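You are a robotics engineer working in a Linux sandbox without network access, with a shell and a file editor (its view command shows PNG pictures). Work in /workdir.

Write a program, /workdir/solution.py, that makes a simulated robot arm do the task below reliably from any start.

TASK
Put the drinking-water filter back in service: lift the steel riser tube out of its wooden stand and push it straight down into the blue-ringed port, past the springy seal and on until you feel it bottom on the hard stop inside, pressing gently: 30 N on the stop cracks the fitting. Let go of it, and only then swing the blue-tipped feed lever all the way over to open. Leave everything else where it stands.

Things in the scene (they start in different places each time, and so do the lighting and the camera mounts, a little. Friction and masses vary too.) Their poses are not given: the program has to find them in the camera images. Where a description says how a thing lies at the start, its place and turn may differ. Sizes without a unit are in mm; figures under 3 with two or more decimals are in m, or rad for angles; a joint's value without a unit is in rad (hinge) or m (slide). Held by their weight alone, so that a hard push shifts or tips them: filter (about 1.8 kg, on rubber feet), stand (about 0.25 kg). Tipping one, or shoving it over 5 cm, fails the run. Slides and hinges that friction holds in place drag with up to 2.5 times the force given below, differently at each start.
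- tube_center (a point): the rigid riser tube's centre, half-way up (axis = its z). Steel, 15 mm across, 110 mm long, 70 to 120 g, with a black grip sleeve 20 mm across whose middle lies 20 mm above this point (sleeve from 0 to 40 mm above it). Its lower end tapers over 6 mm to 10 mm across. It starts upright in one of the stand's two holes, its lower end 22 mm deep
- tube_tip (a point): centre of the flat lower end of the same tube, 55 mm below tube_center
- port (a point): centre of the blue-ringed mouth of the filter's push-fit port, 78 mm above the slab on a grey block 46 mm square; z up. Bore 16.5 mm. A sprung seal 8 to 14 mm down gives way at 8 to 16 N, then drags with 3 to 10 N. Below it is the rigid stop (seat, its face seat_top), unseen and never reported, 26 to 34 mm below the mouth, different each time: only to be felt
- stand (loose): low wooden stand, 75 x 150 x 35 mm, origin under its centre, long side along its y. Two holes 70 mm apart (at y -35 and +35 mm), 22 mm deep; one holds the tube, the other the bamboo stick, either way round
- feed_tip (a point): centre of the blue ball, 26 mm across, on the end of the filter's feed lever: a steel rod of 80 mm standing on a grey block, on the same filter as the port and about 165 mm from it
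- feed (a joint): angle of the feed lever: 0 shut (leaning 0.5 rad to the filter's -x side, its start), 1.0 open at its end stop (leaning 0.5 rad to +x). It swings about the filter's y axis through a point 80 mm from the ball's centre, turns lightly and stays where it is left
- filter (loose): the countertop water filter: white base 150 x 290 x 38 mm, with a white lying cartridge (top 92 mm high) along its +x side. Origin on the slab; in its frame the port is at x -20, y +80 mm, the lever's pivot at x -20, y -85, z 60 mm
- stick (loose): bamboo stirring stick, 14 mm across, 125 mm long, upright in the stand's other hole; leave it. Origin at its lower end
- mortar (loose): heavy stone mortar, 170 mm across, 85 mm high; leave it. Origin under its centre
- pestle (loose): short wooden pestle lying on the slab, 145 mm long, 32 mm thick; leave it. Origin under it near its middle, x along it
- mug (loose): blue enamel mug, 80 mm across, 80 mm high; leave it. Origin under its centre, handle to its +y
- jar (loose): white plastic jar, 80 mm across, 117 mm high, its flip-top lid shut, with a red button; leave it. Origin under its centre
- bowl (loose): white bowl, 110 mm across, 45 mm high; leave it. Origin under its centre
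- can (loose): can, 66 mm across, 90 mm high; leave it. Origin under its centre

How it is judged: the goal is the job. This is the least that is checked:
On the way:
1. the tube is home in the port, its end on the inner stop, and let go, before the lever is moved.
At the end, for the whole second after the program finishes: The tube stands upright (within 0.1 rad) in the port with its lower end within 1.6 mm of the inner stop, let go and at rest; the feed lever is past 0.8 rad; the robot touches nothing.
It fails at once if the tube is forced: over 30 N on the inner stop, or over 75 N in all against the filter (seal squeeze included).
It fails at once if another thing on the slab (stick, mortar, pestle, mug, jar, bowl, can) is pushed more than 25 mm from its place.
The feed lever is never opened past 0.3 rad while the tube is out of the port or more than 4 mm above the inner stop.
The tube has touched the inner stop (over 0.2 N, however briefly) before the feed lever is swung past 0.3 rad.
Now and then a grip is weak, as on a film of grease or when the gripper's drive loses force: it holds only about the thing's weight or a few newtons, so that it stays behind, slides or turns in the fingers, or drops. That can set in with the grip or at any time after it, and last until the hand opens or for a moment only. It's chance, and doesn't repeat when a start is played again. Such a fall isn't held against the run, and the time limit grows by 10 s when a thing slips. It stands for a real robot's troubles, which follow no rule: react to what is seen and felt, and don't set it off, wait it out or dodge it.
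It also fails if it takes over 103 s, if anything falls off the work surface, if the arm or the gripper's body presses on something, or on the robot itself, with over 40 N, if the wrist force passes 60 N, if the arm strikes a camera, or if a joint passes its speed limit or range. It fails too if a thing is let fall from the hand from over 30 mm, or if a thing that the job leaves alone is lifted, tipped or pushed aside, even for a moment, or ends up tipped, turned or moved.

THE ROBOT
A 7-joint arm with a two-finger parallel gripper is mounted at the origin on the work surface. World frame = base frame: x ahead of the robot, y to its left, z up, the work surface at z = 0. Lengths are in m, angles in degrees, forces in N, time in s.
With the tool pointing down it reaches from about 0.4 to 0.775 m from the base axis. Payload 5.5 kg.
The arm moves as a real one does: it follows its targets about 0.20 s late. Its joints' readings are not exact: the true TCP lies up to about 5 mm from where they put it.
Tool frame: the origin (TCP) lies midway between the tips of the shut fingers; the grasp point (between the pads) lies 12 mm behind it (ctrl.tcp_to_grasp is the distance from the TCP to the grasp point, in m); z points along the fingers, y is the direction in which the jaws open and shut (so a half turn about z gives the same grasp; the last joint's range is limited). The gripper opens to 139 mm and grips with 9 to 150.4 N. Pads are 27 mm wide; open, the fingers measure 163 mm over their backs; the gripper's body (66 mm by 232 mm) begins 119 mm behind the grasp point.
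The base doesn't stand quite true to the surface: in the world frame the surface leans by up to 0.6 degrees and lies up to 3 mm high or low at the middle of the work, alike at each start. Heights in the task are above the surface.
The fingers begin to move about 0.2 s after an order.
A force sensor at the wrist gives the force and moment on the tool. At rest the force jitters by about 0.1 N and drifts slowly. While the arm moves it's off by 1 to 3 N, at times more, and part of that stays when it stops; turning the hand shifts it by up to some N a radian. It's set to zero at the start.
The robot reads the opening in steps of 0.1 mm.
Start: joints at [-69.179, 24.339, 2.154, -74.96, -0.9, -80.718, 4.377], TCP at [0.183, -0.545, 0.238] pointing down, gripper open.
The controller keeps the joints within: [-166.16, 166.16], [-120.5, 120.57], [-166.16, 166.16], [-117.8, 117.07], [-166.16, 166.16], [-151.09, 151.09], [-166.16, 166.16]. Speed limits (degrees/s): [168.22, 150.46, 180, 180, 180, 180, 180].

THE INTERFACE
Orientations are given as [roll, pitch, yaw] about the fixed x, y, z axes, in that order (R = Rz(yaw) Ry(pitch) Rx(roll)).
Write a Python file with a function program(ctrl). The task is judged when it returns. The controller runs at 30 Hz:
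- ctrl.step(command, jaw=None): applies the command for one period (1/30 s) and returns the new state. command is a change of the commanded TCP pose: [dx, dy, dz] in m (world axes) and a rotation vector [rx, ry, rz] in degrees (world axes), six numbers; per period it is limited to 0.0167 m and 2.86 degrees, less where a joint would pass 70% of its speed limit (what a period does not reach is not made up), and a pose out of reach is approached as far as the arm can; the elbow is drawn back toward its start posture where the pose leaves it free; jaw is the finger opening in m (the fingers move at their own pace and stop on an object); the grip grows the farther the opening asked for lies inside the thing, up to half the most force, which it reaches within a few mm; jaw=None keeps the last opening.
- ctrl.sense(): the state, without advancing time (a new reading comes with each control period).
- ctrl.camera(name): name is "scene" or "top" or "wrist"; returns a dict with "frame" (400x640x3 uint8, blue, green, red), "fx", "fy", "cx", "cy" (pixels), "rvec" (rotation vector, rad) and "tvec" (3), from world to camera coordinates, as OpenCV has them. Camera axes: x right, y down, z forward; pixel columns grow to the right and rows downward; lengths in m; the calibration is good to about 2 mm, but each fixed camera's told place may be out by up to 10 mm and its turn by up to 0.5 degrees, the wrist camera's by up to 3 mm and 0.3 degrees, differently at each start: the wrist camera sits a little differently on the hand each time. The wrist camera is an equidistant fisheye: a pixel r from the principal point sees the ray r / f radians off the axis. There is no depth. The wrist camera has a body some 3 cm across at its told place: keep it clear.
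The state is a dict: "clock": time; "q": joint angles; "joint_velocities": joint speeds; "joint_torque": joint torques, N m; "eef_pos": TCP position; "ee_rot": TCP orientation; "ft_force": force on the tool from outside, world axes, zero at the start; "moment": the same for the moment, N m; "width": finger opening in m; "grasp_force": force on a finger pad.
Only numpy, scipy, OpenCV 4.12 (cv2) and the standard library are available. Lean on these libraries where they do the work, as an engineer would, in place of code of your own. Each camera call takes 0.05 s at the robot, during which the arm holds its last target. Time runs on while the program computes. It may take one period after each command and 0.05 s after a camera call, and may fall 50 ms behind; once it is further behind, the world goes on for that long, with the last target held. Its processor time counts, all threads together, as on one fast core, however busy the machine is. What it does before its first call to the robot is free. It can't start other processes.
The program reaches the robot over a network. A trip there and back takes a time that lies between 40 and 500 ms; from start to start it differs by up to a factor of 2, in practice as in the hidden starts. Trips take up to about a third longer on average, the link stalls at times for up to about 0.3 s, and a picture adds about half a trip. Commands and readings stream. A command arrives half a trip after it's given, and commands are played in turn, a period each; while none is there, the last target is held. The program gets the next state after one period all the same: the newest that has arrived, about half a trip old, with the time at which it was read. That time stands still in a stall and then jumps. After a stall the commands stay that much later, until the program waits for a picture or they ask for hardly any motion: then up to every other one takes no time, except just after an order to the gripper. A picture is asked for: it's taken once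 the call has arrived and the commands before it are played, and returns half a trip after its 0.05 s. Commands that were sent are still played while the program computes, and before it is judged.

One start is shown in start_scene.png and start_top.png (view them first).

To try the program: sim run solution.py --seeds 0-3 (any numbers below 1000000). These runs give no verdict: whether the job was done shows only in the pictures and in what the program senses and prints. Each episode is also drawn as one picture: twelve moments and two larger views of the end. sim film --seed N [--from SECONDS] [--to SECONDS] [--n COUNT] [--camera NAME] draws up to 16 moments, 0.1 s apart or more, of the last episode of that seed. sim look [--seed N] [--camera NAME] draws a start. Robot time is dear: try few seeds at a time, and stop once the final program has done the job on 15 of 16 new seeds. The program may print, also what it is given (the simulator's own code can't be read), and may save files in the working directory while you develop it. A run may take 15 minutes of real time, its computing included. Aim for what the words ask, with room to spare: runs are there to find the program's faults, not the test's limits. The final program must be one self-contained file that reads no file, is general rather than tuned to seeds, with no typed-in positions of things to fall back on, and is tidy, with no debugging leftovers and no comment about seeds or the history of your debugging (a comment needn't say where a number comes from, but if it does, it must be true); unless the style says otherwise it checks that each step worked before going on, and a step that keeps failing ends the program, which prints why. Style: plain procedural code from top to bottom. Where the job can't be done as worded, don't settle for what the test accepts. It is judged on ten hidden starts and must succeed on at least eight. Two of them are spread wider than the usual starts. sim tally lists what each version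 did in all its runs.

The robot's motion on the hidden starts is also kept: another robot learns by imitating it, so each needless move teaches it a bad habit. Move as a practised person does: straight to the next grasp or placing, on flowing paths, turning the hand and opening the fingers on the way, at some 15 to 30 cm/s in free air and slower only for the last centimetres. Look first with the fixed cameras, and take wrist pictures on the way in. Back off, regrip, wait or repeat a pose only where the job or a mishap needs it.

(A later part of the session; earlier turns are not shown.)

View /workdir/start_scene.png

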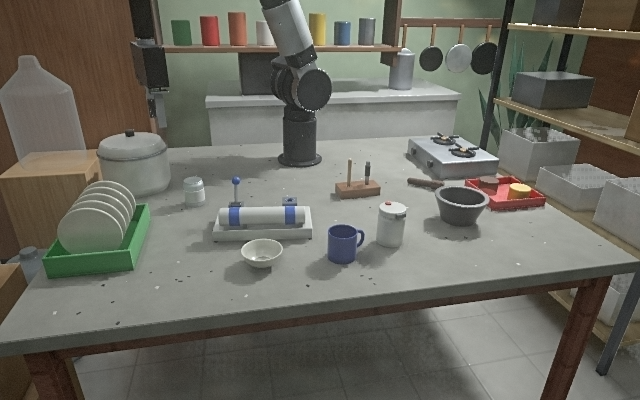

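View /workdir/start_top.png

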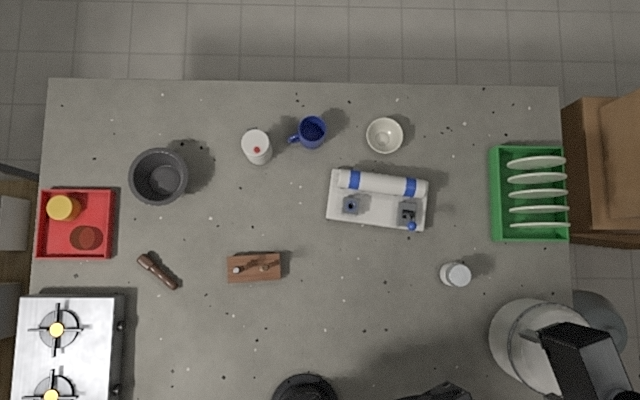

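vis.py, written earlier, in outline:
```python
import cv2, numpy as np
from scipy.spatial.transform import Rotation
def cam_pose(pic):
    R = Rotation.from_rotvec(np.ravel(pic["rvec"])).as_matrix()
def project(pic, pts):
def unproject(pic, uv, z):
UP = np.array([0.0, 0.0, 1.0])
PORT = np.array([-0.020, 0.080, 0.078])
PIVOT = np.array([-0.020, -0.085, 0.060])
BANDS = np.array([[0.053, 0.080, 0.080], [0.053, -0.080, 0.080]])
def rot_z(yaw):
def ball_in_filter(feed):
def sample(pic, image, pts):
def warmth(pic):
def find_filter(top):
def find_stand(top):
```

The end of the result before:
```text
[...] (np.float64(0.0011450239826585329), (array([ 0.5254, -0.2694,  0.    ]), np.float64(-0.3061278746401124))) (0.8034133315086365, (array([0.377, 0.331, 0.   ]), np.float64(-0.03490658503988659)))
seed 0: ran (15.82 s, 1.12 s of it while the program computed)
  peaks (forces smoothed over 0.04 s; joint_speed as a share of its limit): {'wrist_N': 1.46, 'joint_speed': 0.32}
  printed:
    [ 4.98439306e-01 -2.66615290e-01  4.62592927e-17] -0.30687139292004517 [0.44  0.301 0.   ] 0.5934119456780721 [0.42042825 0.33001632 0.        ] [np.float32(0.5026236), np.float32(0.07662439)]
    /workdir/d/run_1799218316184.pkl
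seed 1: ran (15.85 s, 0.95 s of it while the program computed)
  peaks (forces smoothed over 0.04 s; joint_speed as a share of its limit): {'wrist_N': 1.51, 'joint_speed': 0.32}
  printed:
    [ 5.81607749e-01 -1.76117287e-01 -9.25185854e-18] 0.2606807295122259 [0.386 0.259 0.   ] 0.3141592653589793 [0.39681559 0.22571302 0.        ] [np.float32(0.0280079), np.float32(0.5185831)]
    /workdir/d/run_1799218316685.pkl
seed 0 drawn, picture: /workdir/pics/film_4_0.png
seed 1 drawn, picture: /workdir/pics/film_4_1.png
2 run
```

```bash
cd /workdir; cat > show.py <<'E'
import pickle,glob,sys,cv2,numpy as np
def load(f): return pickle.load(open(f,'rb'))
def runs(): return sorted(glob.glob('/workdir/d/run_*'))
def tile(ims,n):
    ims=list(ims)
    while len(ims)%n: ims.append(np.zeros_like(ims[0]))
    return np.vstack([np.hstack(ims[i:i+n]) for i in range(0,len(ims),n)])
E
python3 -c "
from show import *
ims=[]
for f in runs():
    ims+=[p['frame'] for p in load(f)['pics'] if p['name']=='wrist']
cv2.imwrite('m.png',tile(ims,3))
cv2.imwrite('m2.png',tile([cv2.resize(ims[i][130:290,230:410],None,fx=5,fy=5,interpolation=cv2.INTER_CUBIC) for i in (2,5,8,11)],2))"
```

View /workdir/m.png

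View /workdir/m2.png

View /workdir/pics/film_4_0.png

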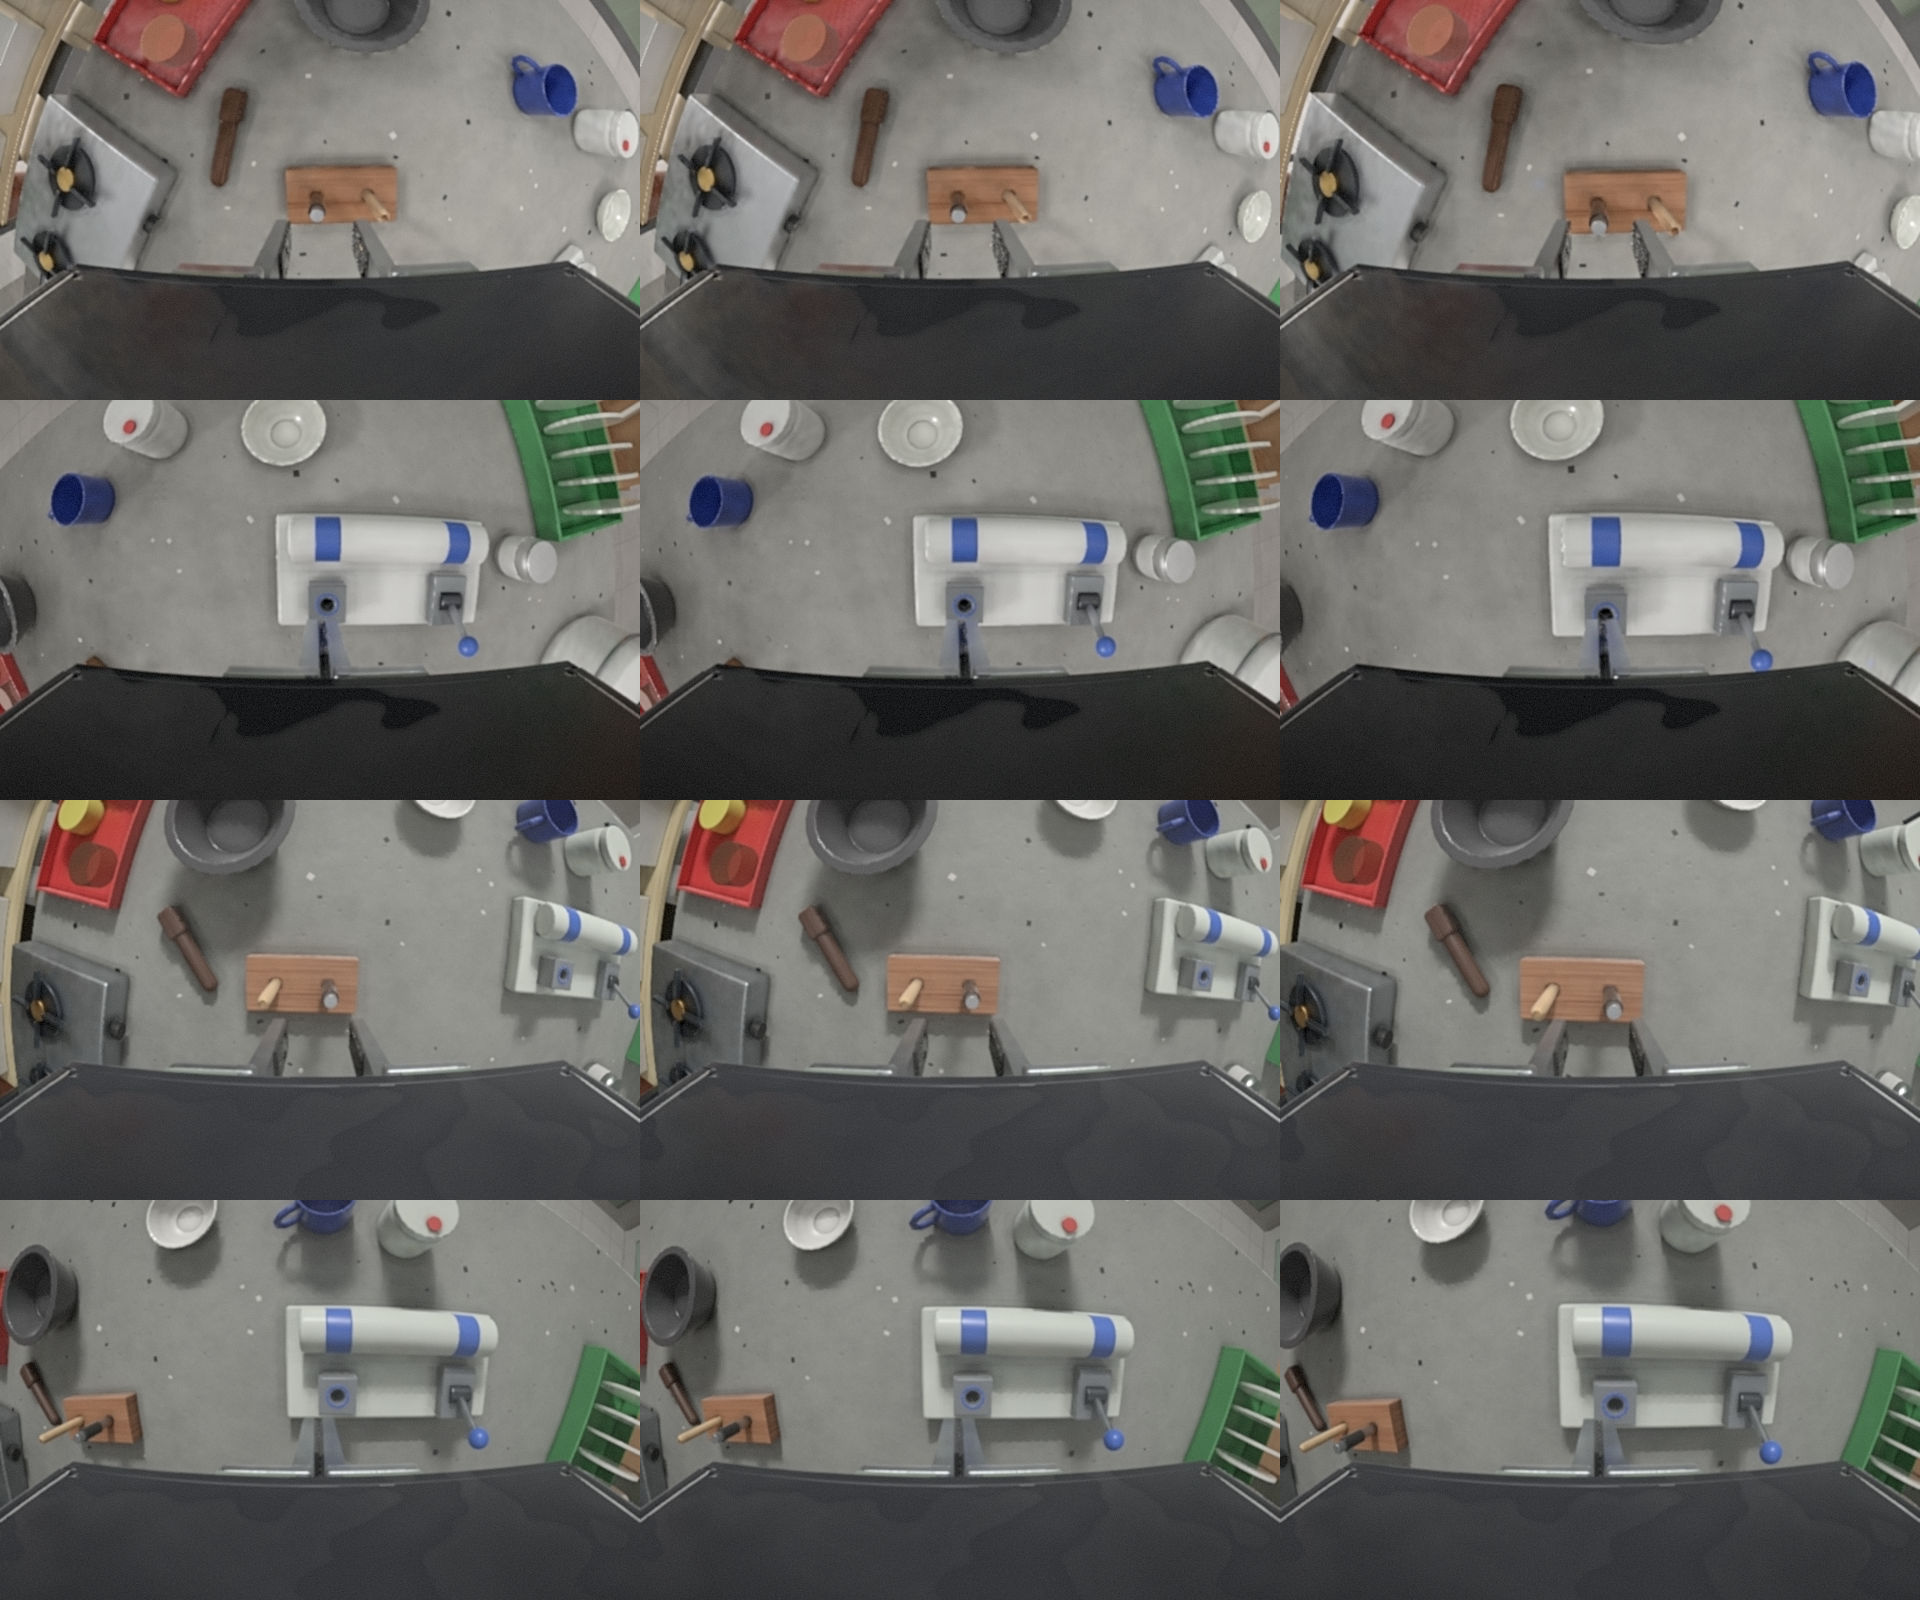

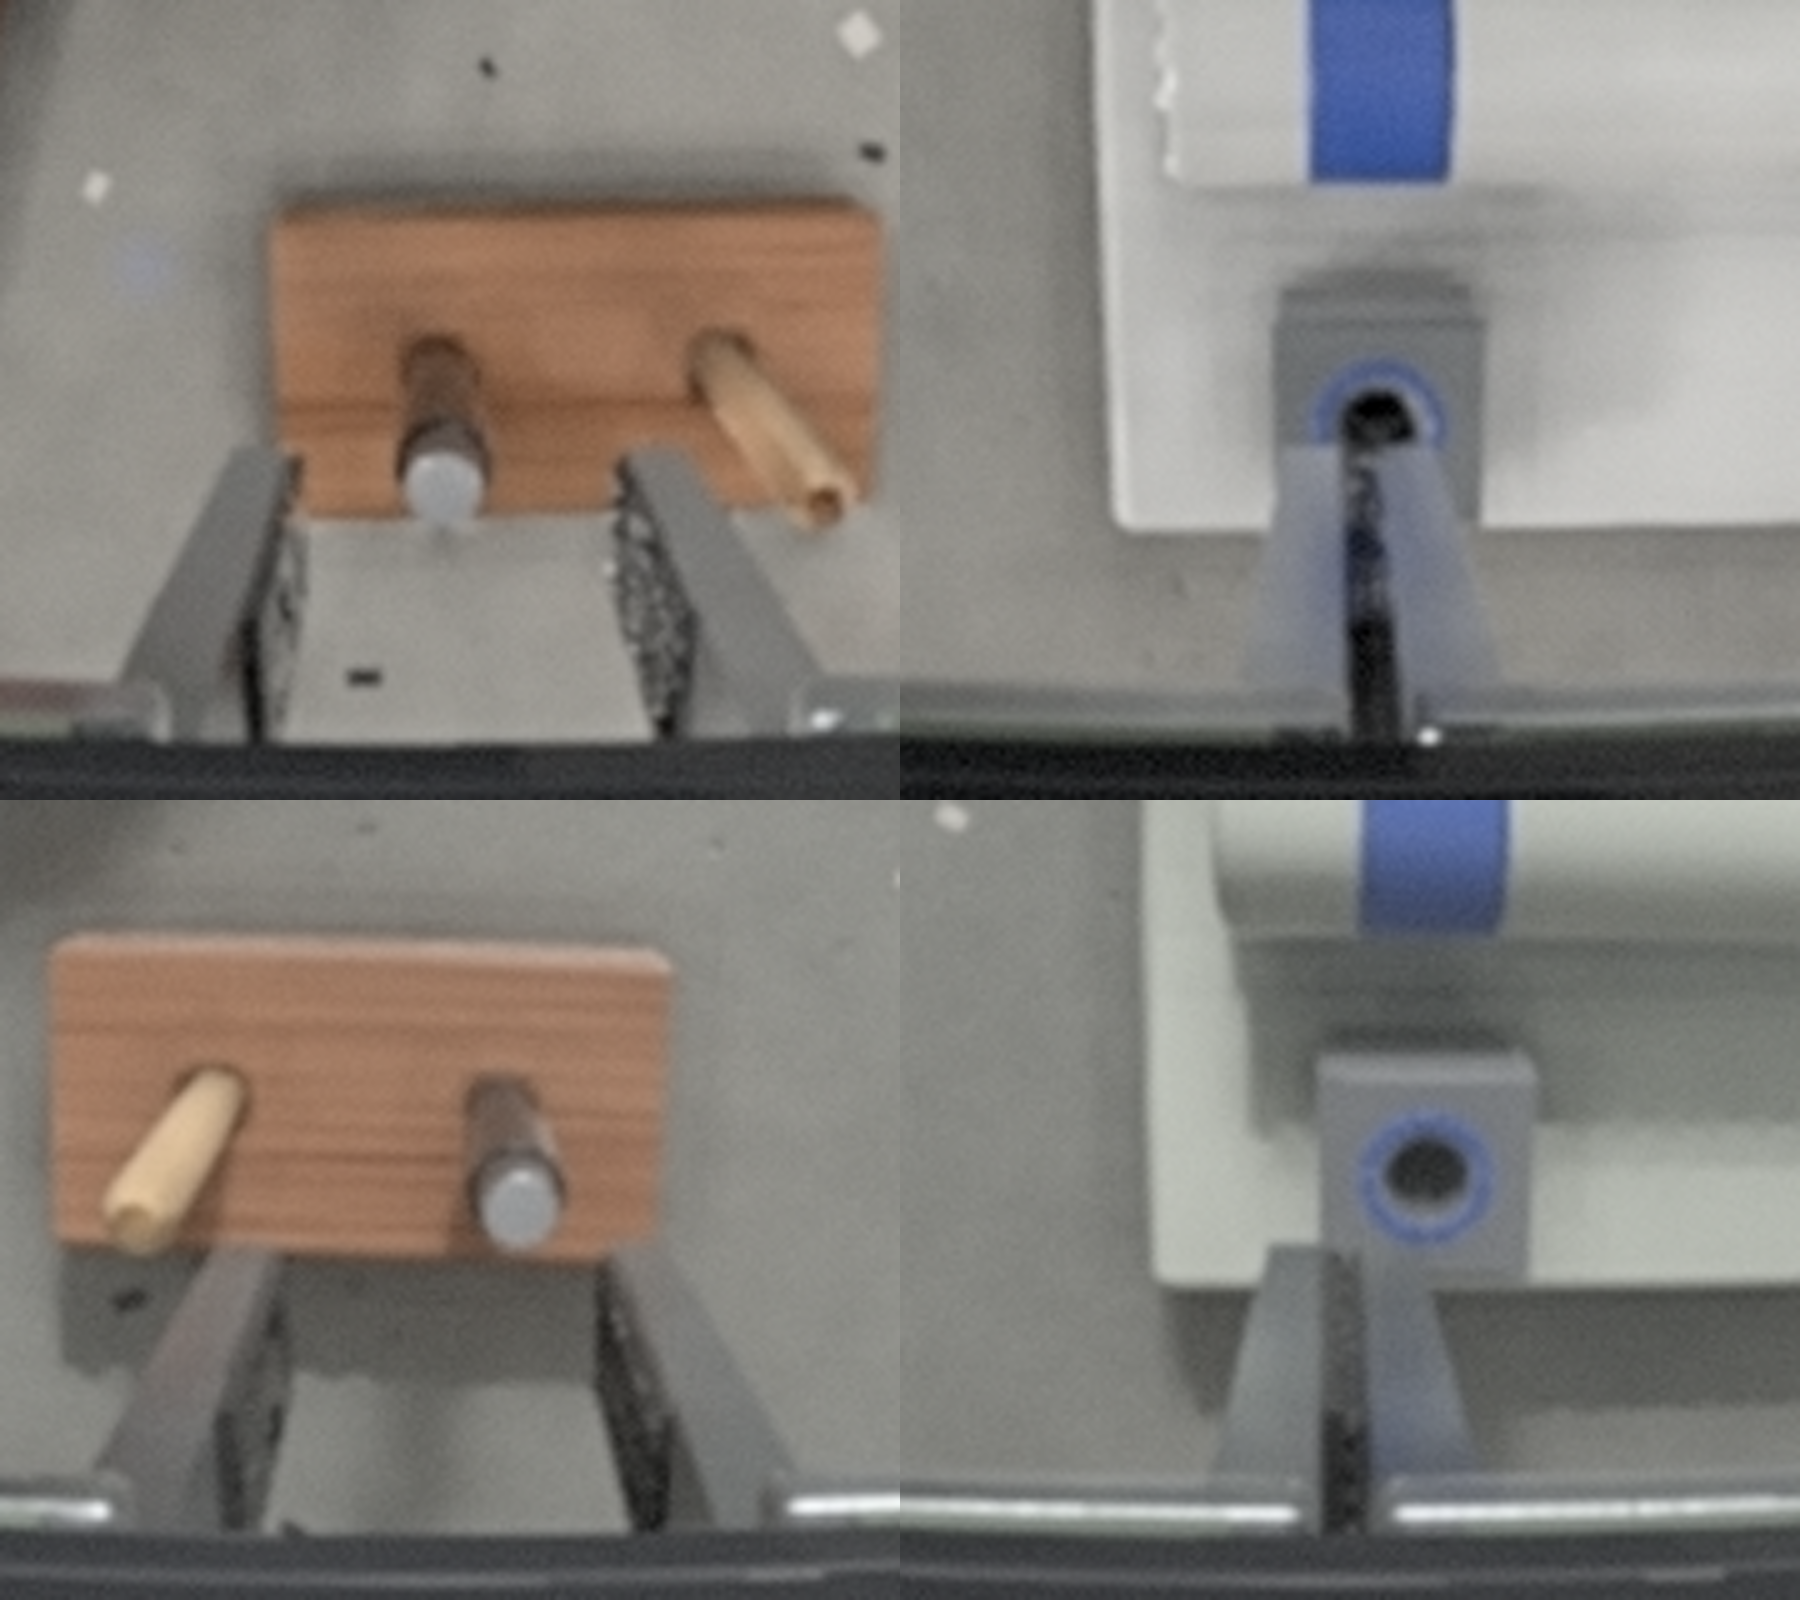

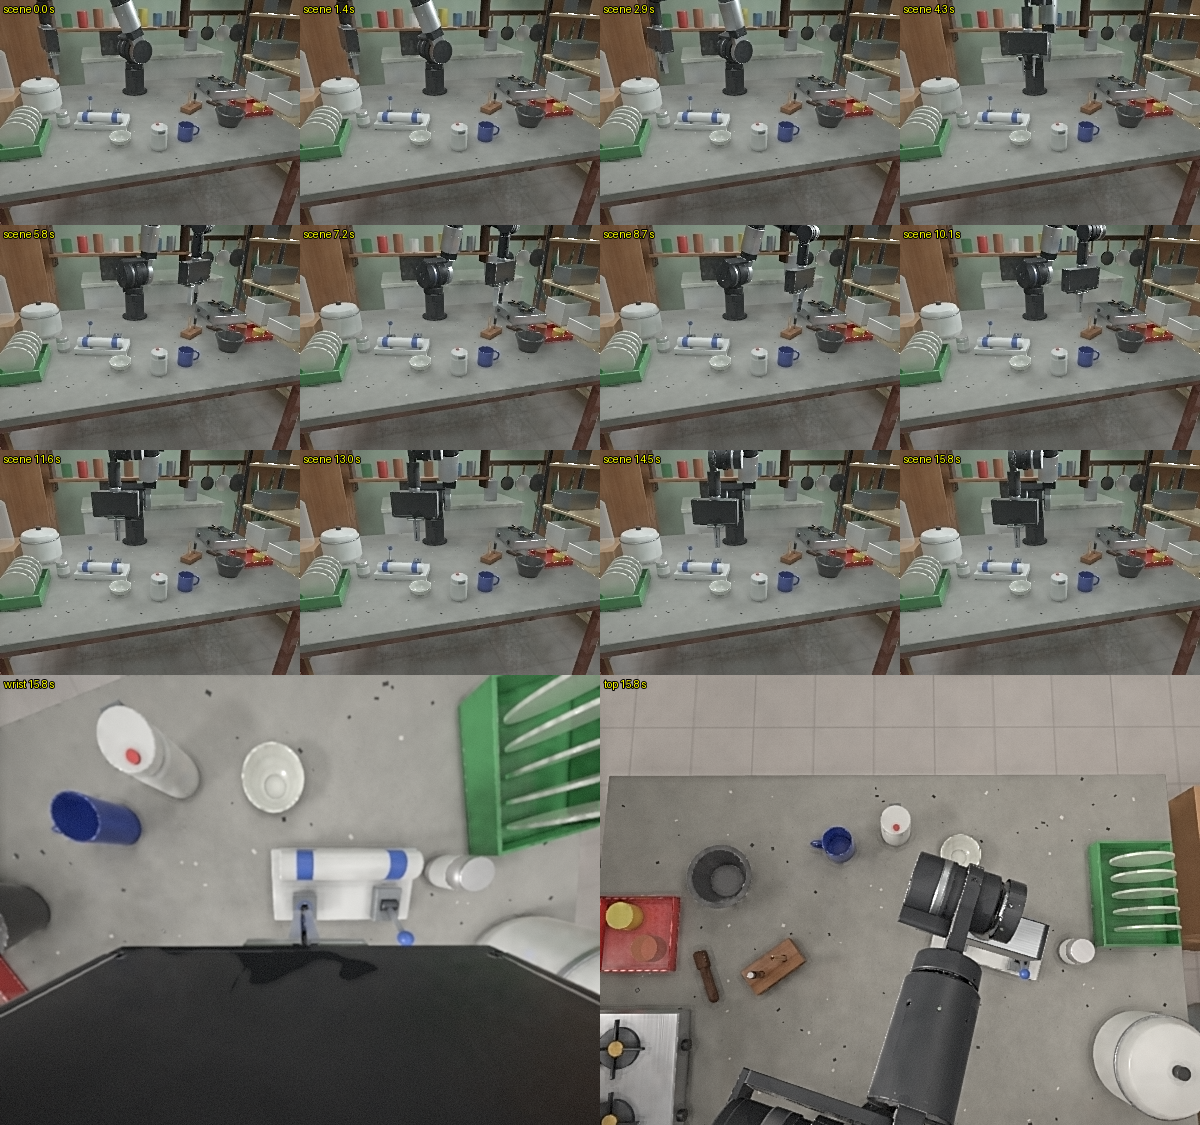

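```bash
cd /workdir; cat >> vis.py <<'E'

def plane(centre, half, step, R=np.eye(3)):
    n = int(round(half / step))
    u, v = np.mgrid[-n:n + 1, -n:n + 1] * step
    return centre + np.stack([u, v, 0 * u], -1) @ R.T, u, v
def match(pic, feature, centre, reach, step, kernel, R=np.eye(3)):
    grid, _, _ = plane(centre, reach + len(kernel) // 2 * step, step, R)
    score = cv2.matchTemplate(sample(pic, feature, grid), kernel.astype(np.float32), cv2.TM_CCORR)
    _, peak, _, (j, i) = cv2.minMaxLoc(score)
    return grid[i + len(kernel) // 2, j + len(kernel) // 2], peak
def contrast(a, b):
    return a / a.sum() - b / b.sum()
def find_port(pic, guess):
    _, u, v = plane(0, 0.018, 0.0003); r = np.hypot(u, v)
    k = contrast(abs(r - 0.012) < 0.0012, abs(r - 0.0163) < 0.0012)
    b, g, rr = cv2.split(pic["frame"].astype(np.float32))
    return match(pic, np.clip((b-rr)/(b+rr+20),-1,1), guess, 0.035, 0.0003, k)
def refine_stand(pic, guess, yaw):
    _, u, v = plane(0, 0.085, 0.0007)
    out = np.maximum(abs(u) - 0.0375, abs(v) - 0.075)
    k = contrast((out < 0) & (out > -0.006), (out > 0) & (out < 0.006))
    wood = np.clip(warmth(pic) / 0.2, 0, 1)
    return max((match(pic, wood, guess + 0.035 * UP, 0.035, 0.0007, k, rot_z(a))[::-1] + (a,) for a in yaw + np.radians(np.arange(-4, 4.1, 1))), key=lambda t: t[0])
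def tool_R(state): return Rotation.from_euler('xyz', state['ee_rot'], degrees=True).as_matrix()
CAM_IN_TOOL=None
def pad_offset(pic, tcp, Rt, width):
    ys = np.arange(-0.006, 0.00601, 0.0001)
    zs = np.linspace(-0.045, -0.008, 20)
    light = np.log(pic["frame"].astype(np.float32).mean(2) + 10)
    def line(y):
        p = np.stack(np.broadcast_arrays(0.0135, ys[:, None] + y, zs), -1)
        return sample(pic, light, tcp + p @ Rt.T).mean(1)
    e = width / 2 + 0.003
    sc = [line(s * (e + 0.001)) - line(s * (e - 0.001)) for s in (1, -1)]
    return ys[np.argmax(sc[0])], ys[np.argmax(sc[1])], ys[np.argmax(sc[0]+sc[1])]
E
python3 -c "
from vis import *
from show import *
import time
np.set_printoptions(precision=4,suppress=True)
for f in runs():
    P=load(f)['pics'];_,(fo,fy)=find_filter(P[0]);_,(so,sy)=find_stand(P[0])
    for p in P[2:5]:
        s=p['state'];print(refine_stand(p,so,sy),pad_offset(p,s['eef_pos'],tool_R(s),s['width']),s['eef_pos'],cam_pose(p)[1],tool_R(s).T@(cam_pose(p)[1]-s['eef_pos']))
    for p in P[5:8]:
        s=p['state'];print(find_port(p,fo+rot_z(fy)@PORT),pad_offset(p,s['eef_pos'],tool_R(s),s['width']),s['width'],s['eef_pos'],s['ee_rot'],cam_pose(p)[1])
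    L=load(f)['log'];c=np.cumsum([l[0] for l in L],0)+np.r_[0.18293,-0.54474,0.23823,0,0,0]
    for k in range(0,len(L),12): print(k,round(L[k][2]['clock'],2),c[k,:3],L[k][2]['eef_pos'],L[k][2]['ft_force'],L[k][2]['width'])
"
```

```text
(0.5754902362823486, array([0.4333, 0.2996, 0.035 ]), np.float64(0.6283185307179587)) (np.float64(-0.0004999999999999857), np.float64(0.0034000000000000245), np.float64(0.0034000000000000245)) [0.4206 0.329  0.2005] [0.489  0.3773 0.4413] [ 0.0838 -0.0017 -0.2408]
(0.5797867178916931, array([0.4338, 0.3   , 0.035 ]), np.float64(0.6283185307179587)) (np.float64(-0.0006999999999999862), np.float64(0.0026000000000000224), np.float64(0.0026000000000000224)) [0.4203 0.3298 0.2001] [0.489  0.379  0.4409] [ 0.0844 -0.0024 -0.2407]
(0.5387201905250549, array([0.4342, 0.2994, 0.035 ]), np.float64(0.6283185307179587)) (np.float64(-0.0010999999999999873), np.float64(0.0026000000000000224), np.float64(-0.0011999999999999875)) [0.4204 0.3296 0.1602] [0.4888 0.3788 0.4012] [ 0.0842 -0.0024 -0.241 ]
(array([ 0.4933, -0.1879,  0.078 ]), 0.09216156601905823) (np.float64(-0.0019999999999999896), np.float64(-0.0001999999999999849), np.float64(-0.0010999999999999873)) 0.00046 [ 0.5036 -0.1833  0.1982] [-179.9613   -0.0128  -17.4618] [ 0.5841 -0.2041  0.4388]
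(array([ 0.493 , -0.1876,  0.078 ]), 0.09164474904537201) (np.float64(-0.0001999999999999849), np.float64(0.0016000000000000198), np.float64(0.000900000000000018)) 0.00046 [ 0.5032 -0.1845  0.1984] [-179.9947    0.0543  -17.5863] [ 0.5847 -0.2078  0.4389]
(array([ 0.4942, -0.1885,  0.078 ]), 0.07358984649181366) (np.float64(0.00010000000000001587), np.float64(0.0015000000000000195), np.float64(0.0008000000000000177)) 0.00046 [ 0.5036 -0.1847  0.1583] [-179.9943   -0.0037  -17.5824] [ 0.5849 -0.2078  0.3986]
0 1.5 [ 0.1829 -0.5447  0.2382] [ 0.183  -0.5447  0.2382] [-0.0732  0.017  -0.0515] 0.13869
12 1.92 [ 0.1845 -0.5388  0.238 ] [ 0.1829 -0.5447  0.2382] [ 0.1513 -0.0423 -0.068 ] 0.13064
24 2.33 [ 0.1929 -0.508   0.2366] [ 0.1846 -0.5381  0.2381] [-0.1795  0.2034  0.3271] 0.05037
36 2.72 [ 0.2107 -0.4424  0.2338] [ 0.1931 -0.5079  0.2369] [ 0.2635  1.0146 -1.3389] 0.050025
48 3.11 [ 0.2379 -0.3424  0.2294] [ 0.2103 -0.4448  0.2344] [ 0.8932  1.0083 -0.168 ] 0.050025
60 3.52 [ 0.272  -0.2165  0.2239] [ 0.2372 -0.3463  0.2304] [ 0.3348  0.4786 -1.4968] 0.050025
72 3.93 [ 0.3096 -0.0783  0.2178] [ 0.2737 -0.2165  0.2251] [-2.347   0.5564 -1.6579] 0.050025
84 4.31 [0.3462 0.0566 0.212 ] [ 0.3093 -0.0884  0.2198] [-1.4895 -0.2222 -0.4034] 0.050025
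96 4.7 [0.3778 0.1731 0.2069] [0.344  0.0441 0.2141] [-2.5351 -2.868   0.299 ] 0.050025
108 5.12 [0.4013 0.2595 0.2031] [0.3764 0.1662 0.2086] [-3.808  -0.8785 -1.0002] 0.050025
120 5.53 [0.415  0.3101 0.2009] [0.4008 0.2577 0.2043] [-1.624  -1.5399  1.1524] 0.050025
132 5.92 [0.42   0.3286 0.2001] [0.4141 0.3074 0.2013] [-1.4577 -1.8771  0.7189] 0.050025
144 6.67 [0.4204 0.3301 0.2   ] [0.4204 0.3296 0.2003] [-2.1686 -1.8284  0.0611] 0.050025
156 7.39 [0.4204 0.3301 0.1999] [0.4203 0.3298 0.2001] [-2.2218 -1.7534  0.2842] 0.050025
168 7.79 [0.4204 0.3301 0.1608] [0.4208 0.3294 0.199 ] [-1.9717 -1.476   1.5307] 0.050025
180 8.2 [0.4204 0.3301 0.16  ] [0.4196 0.3293 0.1622] [-2.69   -1.6238 -0.8974] 0.050025
192 8.93 [0.4209 0.3272 0.1602] [0.4205 0.3297 0.1602] [-2.4732 -1.8674 -0.0151] 0.050025
204 9.34 [0.4277 0.2848 0.1633] [0.4214 0.3256 0.1603] [-1.7614 -0.7965  0.2258] 0.0013800000000000002
216 9.74 [0.4444 0.1819 0.171 ] [0.4283 0.2834 0.164 ] [-1.9588 -1.2655  0.0874] 0.00046
228 10.15 [0.4668 0.0432 0.1812] [0.4453 0.1844 0.1715] [-2.3824  1.5082 -1.7843] 0.00046
240 10.53 [ 0.4876 -0.0855  0.1907] [0.4668 0.0538 0.182 ] [-0.7735 -1.7645  1.5713] 0.00046
252 10.93 [ 0.5003 -0.1641  0.1965] [ 0.4865 -0.0743  0.1912] [-0.6155 -3.2893 -0.5549] 0.00046
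264 11.35 [ 0.5035 -0.1842  0.198 ] [ 0.4987 -0.1634  0.1972] [-2.4602 -2.1713  0.4893] 0.00046
276 12.12 [ 0.5036 -0.1843  0.198 ] [ 0.5037 -0.1843  0.1982] [-1.4284 -0.3729 -0.0427] 0.00046
288 12.86 [ 0.5036 -0.1843  0.1805] [ 0.5034 -0.1846  0.1983] [-1.5506 -0.2777 -0.1916] 0.00046
300 13.27 [ 0.5036 -0.1843  0.158 ] [ 0.5036 -0.1849  0.1763] [-2.6176  0.663  -0.3328] 0.00046
(0.5575668811798096, array([0.3953, 0.2493, 0.035 ]), np.float64(0.2792526803190927)) (np.float64(-0.0031999999999999928), np.float64(0.0011000000000000185), np.float64(-0.0033999999999999933)) [0.397  0.2248 0.2004] [0.476  0.2518 0.4412] [ 0.0836 -0.0011 -0.2407]
(0.5549569725990295, array([0.3953, 0.2493, 0.035 ]), np.float64(0.2792526803190927)) (np.float64(-0.003599999999999994), np.float64(0.0019000000000000215), np.float64(-0.003599999999999994)) [0.3967 0.2256 0.2001] [0.4763 0.2539 0.4408] [ 0.0844 -0.0023 -0.2407]
(0.5492954254150391, array([0.3962, 0.2488, 0.035 ]), np.float64(0.2792526803190927)) (np.float64(-0.003599999999999994), np.float64(0.002000000000000021), np.float64(0.002000000000000021)) [0.3968 0.2253 0.1602] [0.4761 0.2536 0.401 ] [ 0.0842 -0.0023 -0.2409]
(array([ 0.5468, -0.1193,  0.078 ]), 0.08959491550922394) (np.float64(-0.0059), np.float64(-0.005499999999999999), np.float64(-0.005599999999999999)) 0.00046 [ 0.5414 -0.1025  0.1984] [-179.9678   -0.0498   14.9748] [ 0.6201 -0.0752  0.4377]
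(array([ 0.5471, -0.1193,  0.078 ]), 0.08722462505102158) (np.float64(-0.0018999999999999894), np.float64(-0.0015999999999999886), np.float64(-0.0016999999999999888)) 0.00046 [ 0.5417 -0.1043  0.1977] [-179.977     0.0616   14.9438] [ 0.623  -0.0802  0.4388]
(array([ 0.5471, -0.1196,  0.078 ]), 0.10495908558368683) (np.float64(-0.0015999999999999886), np.float64(-0.0012999999999999878), np.float64(-0.001399999999999988)) 0.00046 [ 0.5418 -0.1035  0.158 ] [-179.9641    0.0116   14.999 ] [ 0.6226 -0.08    0.3985]
0 1.74 [ 0.1829 -0.5447  0.2382] [ 0.1829 -0.5447  0.2382] [-0.0486 -0.0491 -0.0215] 0.13869
12 2.2 [ 0.185  -0.5372  0.2379] [ 0.183  -0.5447  0.2382] [ 0.0427 -0.0115  0.0068] 0.13869
24 2.58 [ 0.1956 -0.4992  0.236 ] [ 0.1838 -0.5412  0.238 ] [ 0.1331  0.2872 -0.3296] 0.061295
36 2.97 [ 0.2174 -0.4207  0.2321] [ 0.1916 -0.514   0.2368] [-1.1241 -0.5543  0.0821] 0.050025
48 3.4 [ 0.249  -0.3066  0.2264] [ 0.2117 -0.4421  0.234 ] [ 0.845  -1.0485  0.1755] 0.050025
60 3.71 [ 0.2866 -0.1712  0.2197] [ 0.2327 -0.3666  0.2301] [-0.0237 -0.4207 -0.3993] 0.050025
72 4.17 [ 0.3247 -0.034   0.2129] [ 0.2756 -0.2176  0.2233] [0.6415 0.3088 0.2865] 0.050025
84 4.6 [0.3577 0.0849 0.207 ] [ 0.3166 -0.0718  0.2162] [2.6527 0.1633 1.275 ] 0.050025
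96 4.99 [0.3813 0.1699 0.2028] [0.349  0.051  0.2101] [-0.3872  0.9095  1.5519] 0.050025
108 5.39 [0.3937 0.2145 0.2006] [0.3733 0.142  0.2054] [-0.9685  1.4856 -1.7157] 0.050025
120 5.78 [0.3968 0.2256 0.2   ] [0.3895 0.2006 0.2022] [ 0.2291  2.9555 -0.3292] 0.050025
132 6.72 [0.3968 0.2257 0.2   ] [0.3971 0.2251 0.2004] [0.1876 1.5211 0.0727] 0.050025
144 7.6 [0.3968 0.2257 0.1873] [0.3968 0.2254 0.2002] [ 0.208   1.6881 -0.0079] 0.050025
156 8.02 [0.3968 0.2257 0.16  ] [0.3979 0.2257 0.1952] [0.0927 2.7111 2.5997] 0.050025
168 8.44 [0.3968 0.2257 0.16  ] [0.3966 0.2251 0.1616] [ 0.0368  1.7789 -0.5558] 0.050025
180 9.38 [0.4069 0.2028 0.1626] [0.397  0.2253 0.1603] [-0.0531  1.6985  0.0338] 0.050025
192 9.76 [0.4501 0.1044 0.174 ] [0.4022 0.2144 0.1616] [-0.0497  2.8632  0.6446] 0.000805
204 10.19 [ 0.506  -0.0227  0.1886] [0.4349 0.142  0.1705] [-0.3751  4.2967  1.937 ] 0.00046
216 10.57 [ 0.5383 -0.0963  0.1971] [0.4864 0.0264 0.184 ] [ 0.5332  1.6742 -1.7084] 0.00046
228 11.48 [ 0.5417 -0.104   0.198 ] [ 0.5417 -0.103   0.1987] [0.3738 1.6661 0.0169] 0.00046
240 12.39 [ 0.5417 -0.104   0.1979] [ 0.5417 -0.1043  0.1977] [ 0.4976  1.504  -0.1279] 0.00046
252 12.82 [ 0.5417 -0.104   0.1588] [ 0.5415 -0.1042  0.1981] [0.4819 1.6995 0.2303] 0.00046
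264 13.21 [ 0.5417 -0.104   0.158 ] [ 0.5416 -0.1047  0.1715] [1.0692 2.0267 0.3899] 0.00046
```

```bash
cd /workdir; python3 -c "
from vis import *
from show import *
ims=[]
for f in runs():
    P=load(f)['pics']
    for p in (P[3],P[6]):
        s=p['state'];z,y=np.mgrid[0.02:-0.07:-0.0002,-0.06:0.06:0.0002]
        g=s['eef_pos']+np.stack([0*y+0.0135,y,z],-1)@tool_R(s).T
        im=sample(p,p['frame'],g)
        for yy in (-s['width']/2,s['width']/2): cv2.line(im,(int((yy+.06)/.0002),0),(int((yy+.06)/.0002),450),(0,255,0),1)
        cv2.line(im,(0,100),(600,100),(0,0,255),1)
        ims.append(im)
cv2.imwrite('m.png',tile(ims,2))"
```

View /workdir/m.png

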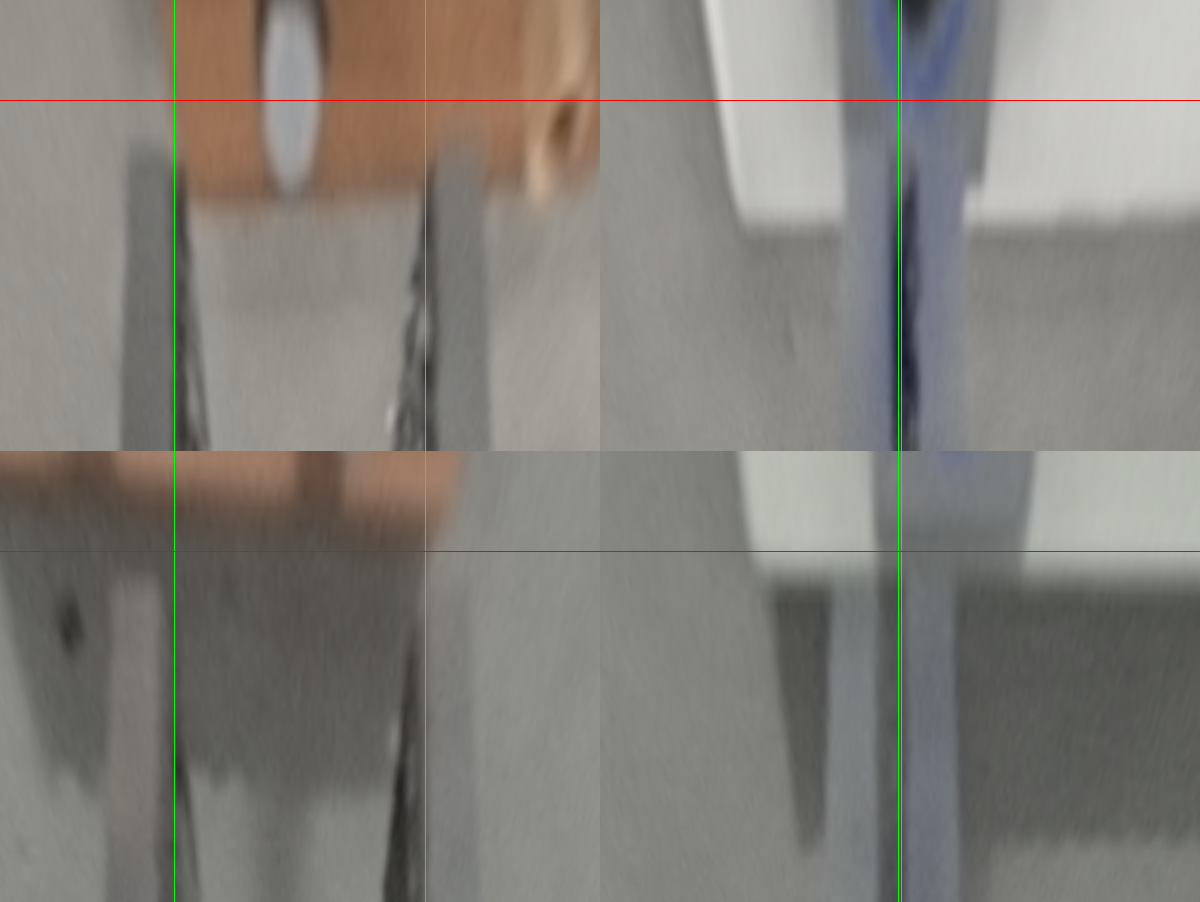

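```bash
cd /workdir; cat >> vis.py <<'E'
def pad_offset(pic, tcp, Rt, width):
    step=0.0002
    z, y = np.mgrid[-0.015:-0.065:-0.002, -300:301]
    strip = sample(pic, np.log(pic["frame"].astype(np.float32) + 10), tcp + np.stack([0 * y + 0.012, y * step, z], -1) @ Rt.T)
    edge = np.minimum(np.linalg.norm(strip[:, 8:] - strip[:, :-8], axis=2), 0.4).mean(0)
    ys = np.arange(-296, 297) * step
    shift = np.arange(-0.006, 0.006, 0.0001)[:, None]
    score = 0
    for gap in (0.0015, 0.0118):
        half = width / 2 + gap + np.arange(-0.0016, 0.0016, step)
        score = score + np.sqrt(np.interp(shift + half, ys, edge) * np.interp(shift - half, ys, edge)).max(1)
    return shift[np.argmax(score), 0], score.max()
E
python3 -c "
from vis import *
from show import *
for f in runs():
    for p in load(f)['pics'][2:8]:
        s=p['state'];print(pad_offset(p,s['eef_pos'],tool_R(s),s['width']))
"
cat > e2.py <<'E'
def program(ctrl):
    top=ctrl.camera('top');scene=ctrl.camera('scene')
    _,(fo,fy)=find_filter(top);_,(so,sy)=find_stand(top);tube,stick,sc=tube_hole(scene,so,sy)
    s=ctrl.sense();cur=np.append(s['eef_pos'],s['ee_rot'][2])
    def go(p,yaw,jaw=None,v=0.25):
        nonlocal cur
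        tgt=np.append(p,np.degrees(yaw));d=tgt-cur;n=int(30*max(0.7,np.linalg.norm(d[:3])/v*1.3))
        t=np.linspace(0,1,n+1);t=t**3*(10-15*t+6*t*t)
        for k in np.diff(t): ctrl.step([*(d[:3]*k),0,0,d[3]*k],jaw)
        cur=tgt
    def wait(n,jaw=None):
        for _ in range(n): ctrl.step([0]*6,jaw)
    def wrist():
        p=dict(ctrl.camera('wrist'));p['fisheye']=True;return p
    go(tube+UP*0.17-rot_z(sy)[:,0]*0.045,sy,0.05);wait(10);p=wrist();s=ctrl.sense()
    dy,_=pad_offset(p,s['eef_pos'],tool_R(s),s['width'])
    _,c,a=refine_stand(p,so,sy)
    hole=c+rot_z(a)[:,1]*0.035*np.sign((tube-so)@rot_z(sy)[:,1])-tool_R(s)[:,1]*dy;hole[2]=0
    print(dy,hole)
    go(hole+UP*0.14,sy);go(hole+UP*0.0765,sy);wait(10);wrist();wait(25,0.010);wrist();print(ctrl.sense())
    go(hole+UP*0.22,sy);wrist()
    port=fo+rot_z(fy)@PORT
    go(port+UP*0.10-rot_z(fy)[:,0]*0.03,fy);wait(10);p=wrist();s=ctrl.sense()
    port,pk=find_port(p,port);port-=tool_R(s)[:,1]*dy;print(port,pk)
    go(port+UP*(0.0635+0.008),fy);wait(10);wrist();ctrl.camera('scene');wait(5);f0=ctrl.sense()['ft_force']
    for k in range(600):
        dz=0.004/30 if k<200 else 0.002/30
        s=ctrl.step([0,0,-dz,0,0,0]);cur[2]-=dz
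        f=s['ft_force']-f0
        if f[2]>19 or np.hypot(*f[:2])>15:break
    wait(20);wrist();wait(20,0.05);wrist();go(cur[:3]+UP*0.09,fy);wait(5);wrist();ctrl.camera('scene')
E
cat vis.py e2.py rec.py > dev.py; sim run dev.py --seeds 2-3
```

```text
(np.float64(0.0018000000000000203), np.float64(0.6663435922074319))
(np.float64(0.0011000000000000185), np.float64(0.6574408079299583))
(np.float64(0.0011000000000000185), np.float64(0.6016594356667043))
(np.float64(-0.0012999999999999878), np.float64(0.5008482043568905))
(np.float64(0.0006000000000000172), np.float64(0.4866007846869892))
(np.float64(0.0008000000000000177), np.float64(0.5564261986665788))
(np.float64(-0.0010999999999999873), np.float64(0.46151566174268766))
(np.float64(-0.0018999999999999894), np.float64(0.4710368409110164))
(np.float64(-0.0017999999999999891), np.float64(0.5070412293252251))
(np.float64(-0.005599999999999999), np.float64(0.6639288983045248))
(np.float64(-0.0016999999999999888), np.float64(0.6791148438175588))
(np.float64(-0.0012999999999999878), np.float64(0.6391538920191921))
seed 2: ran (36.82 s, 1.27 s of it while the program computed)
  peaks (forces smoothed over 0.04 s; joint_speed as a share of its limit): {'wrist_N': 31.35, 'joint_speed': 0.65}
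  printed:
    0.0008000000000000177 [0.40698767 0.28399708 0.        ]
    {'clock': 11.0417, 'q': array([  40.09269484,   23.84213976,   -1.40495177, -102.54980194,
              0.703358  ,  -53.57943869,   52.46751203]), 'joint_velocities': array([ 0.33622917,  0.10209485, -0.41672765,  0.2226492 ,  0.1993388 ,
           -0.14216831, -0.19822724]), 'joint_torque': array([  3.83581892, -44.91986276,  -6.15219416,  23.1500028 ,
            -0.42163053,  -1.47031659,  -0.23917469]), 'eef_pos': array([0.40700478, 0.28268404, 0.07685973]), 'ee_rot': array([-1.79971594e+02, -2.38597318e-02, -1.40771581e+01]), 'ft_force': array([0.03762092, 0.28387417, 1.8483254 ]), 'moment': array([-0.01641585, -0.00158363, -0.00838706]), 'grasp_force': 75.01119285821915, 'width': 0.018860000000000002}
    [ 0.59487476 -0.02106975  0.07800015] 0.11011259257793427
    /workdir/d/run_1799218533902.pkl
seed 3: ran (35.81 s, 1.65 s of it while the program computed)
  peaks (forces smoothed over 0.04 s; joint_speed as a share of its limit): {'wrist_N': 31.27, 'joint_speed': 0.39}
  printed:
    0.0007000000000000174 [0.46621248 0.12102698 0.        ]
    {'clock': 10.4167, 'q': array([  17.84110536,   21.79765108,    1.35646332, -105.55109357,
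             -0.64428186,  -52.63792428,   37.48602589]), 'joint_velocities': array([ 1.01520031,  0.29824576, -1.18325206,  0.37827092,  0.48181238,
           -0.13432569, -0.54129905]), 'joint_torque': array([  3.38227063, -42.88976775,  -3.9949661 ,  23.08268951,
             0.14082983,  -1.06435322,  -0.24527303]), 'eef_pos': array([0.46644234, 0.12067959, 0.07678871]), 'ee_rot': array([-1.79994289e+02, -2.15249333e-02, -1.79946015e+01]), 'ft_force': array([-0.84848813, -1.75878584,  2.77045252]), 'moment': array([-0.55311824,  0.10051787, -0.00574035]), 'grasp_force': 75.11430144309998, 'width': 0.018860000000000002}
    [ 0.47758055 -0.13426777  0.07800037] 0.09154397249221802
    /workdir/d/run_1799218523480.pkl
seed 2 drawn, picture: /workdir/pics/film_6_2.png
seed 3 drawn, picture: /workdir/pics/film_6_3.png
2 run
```

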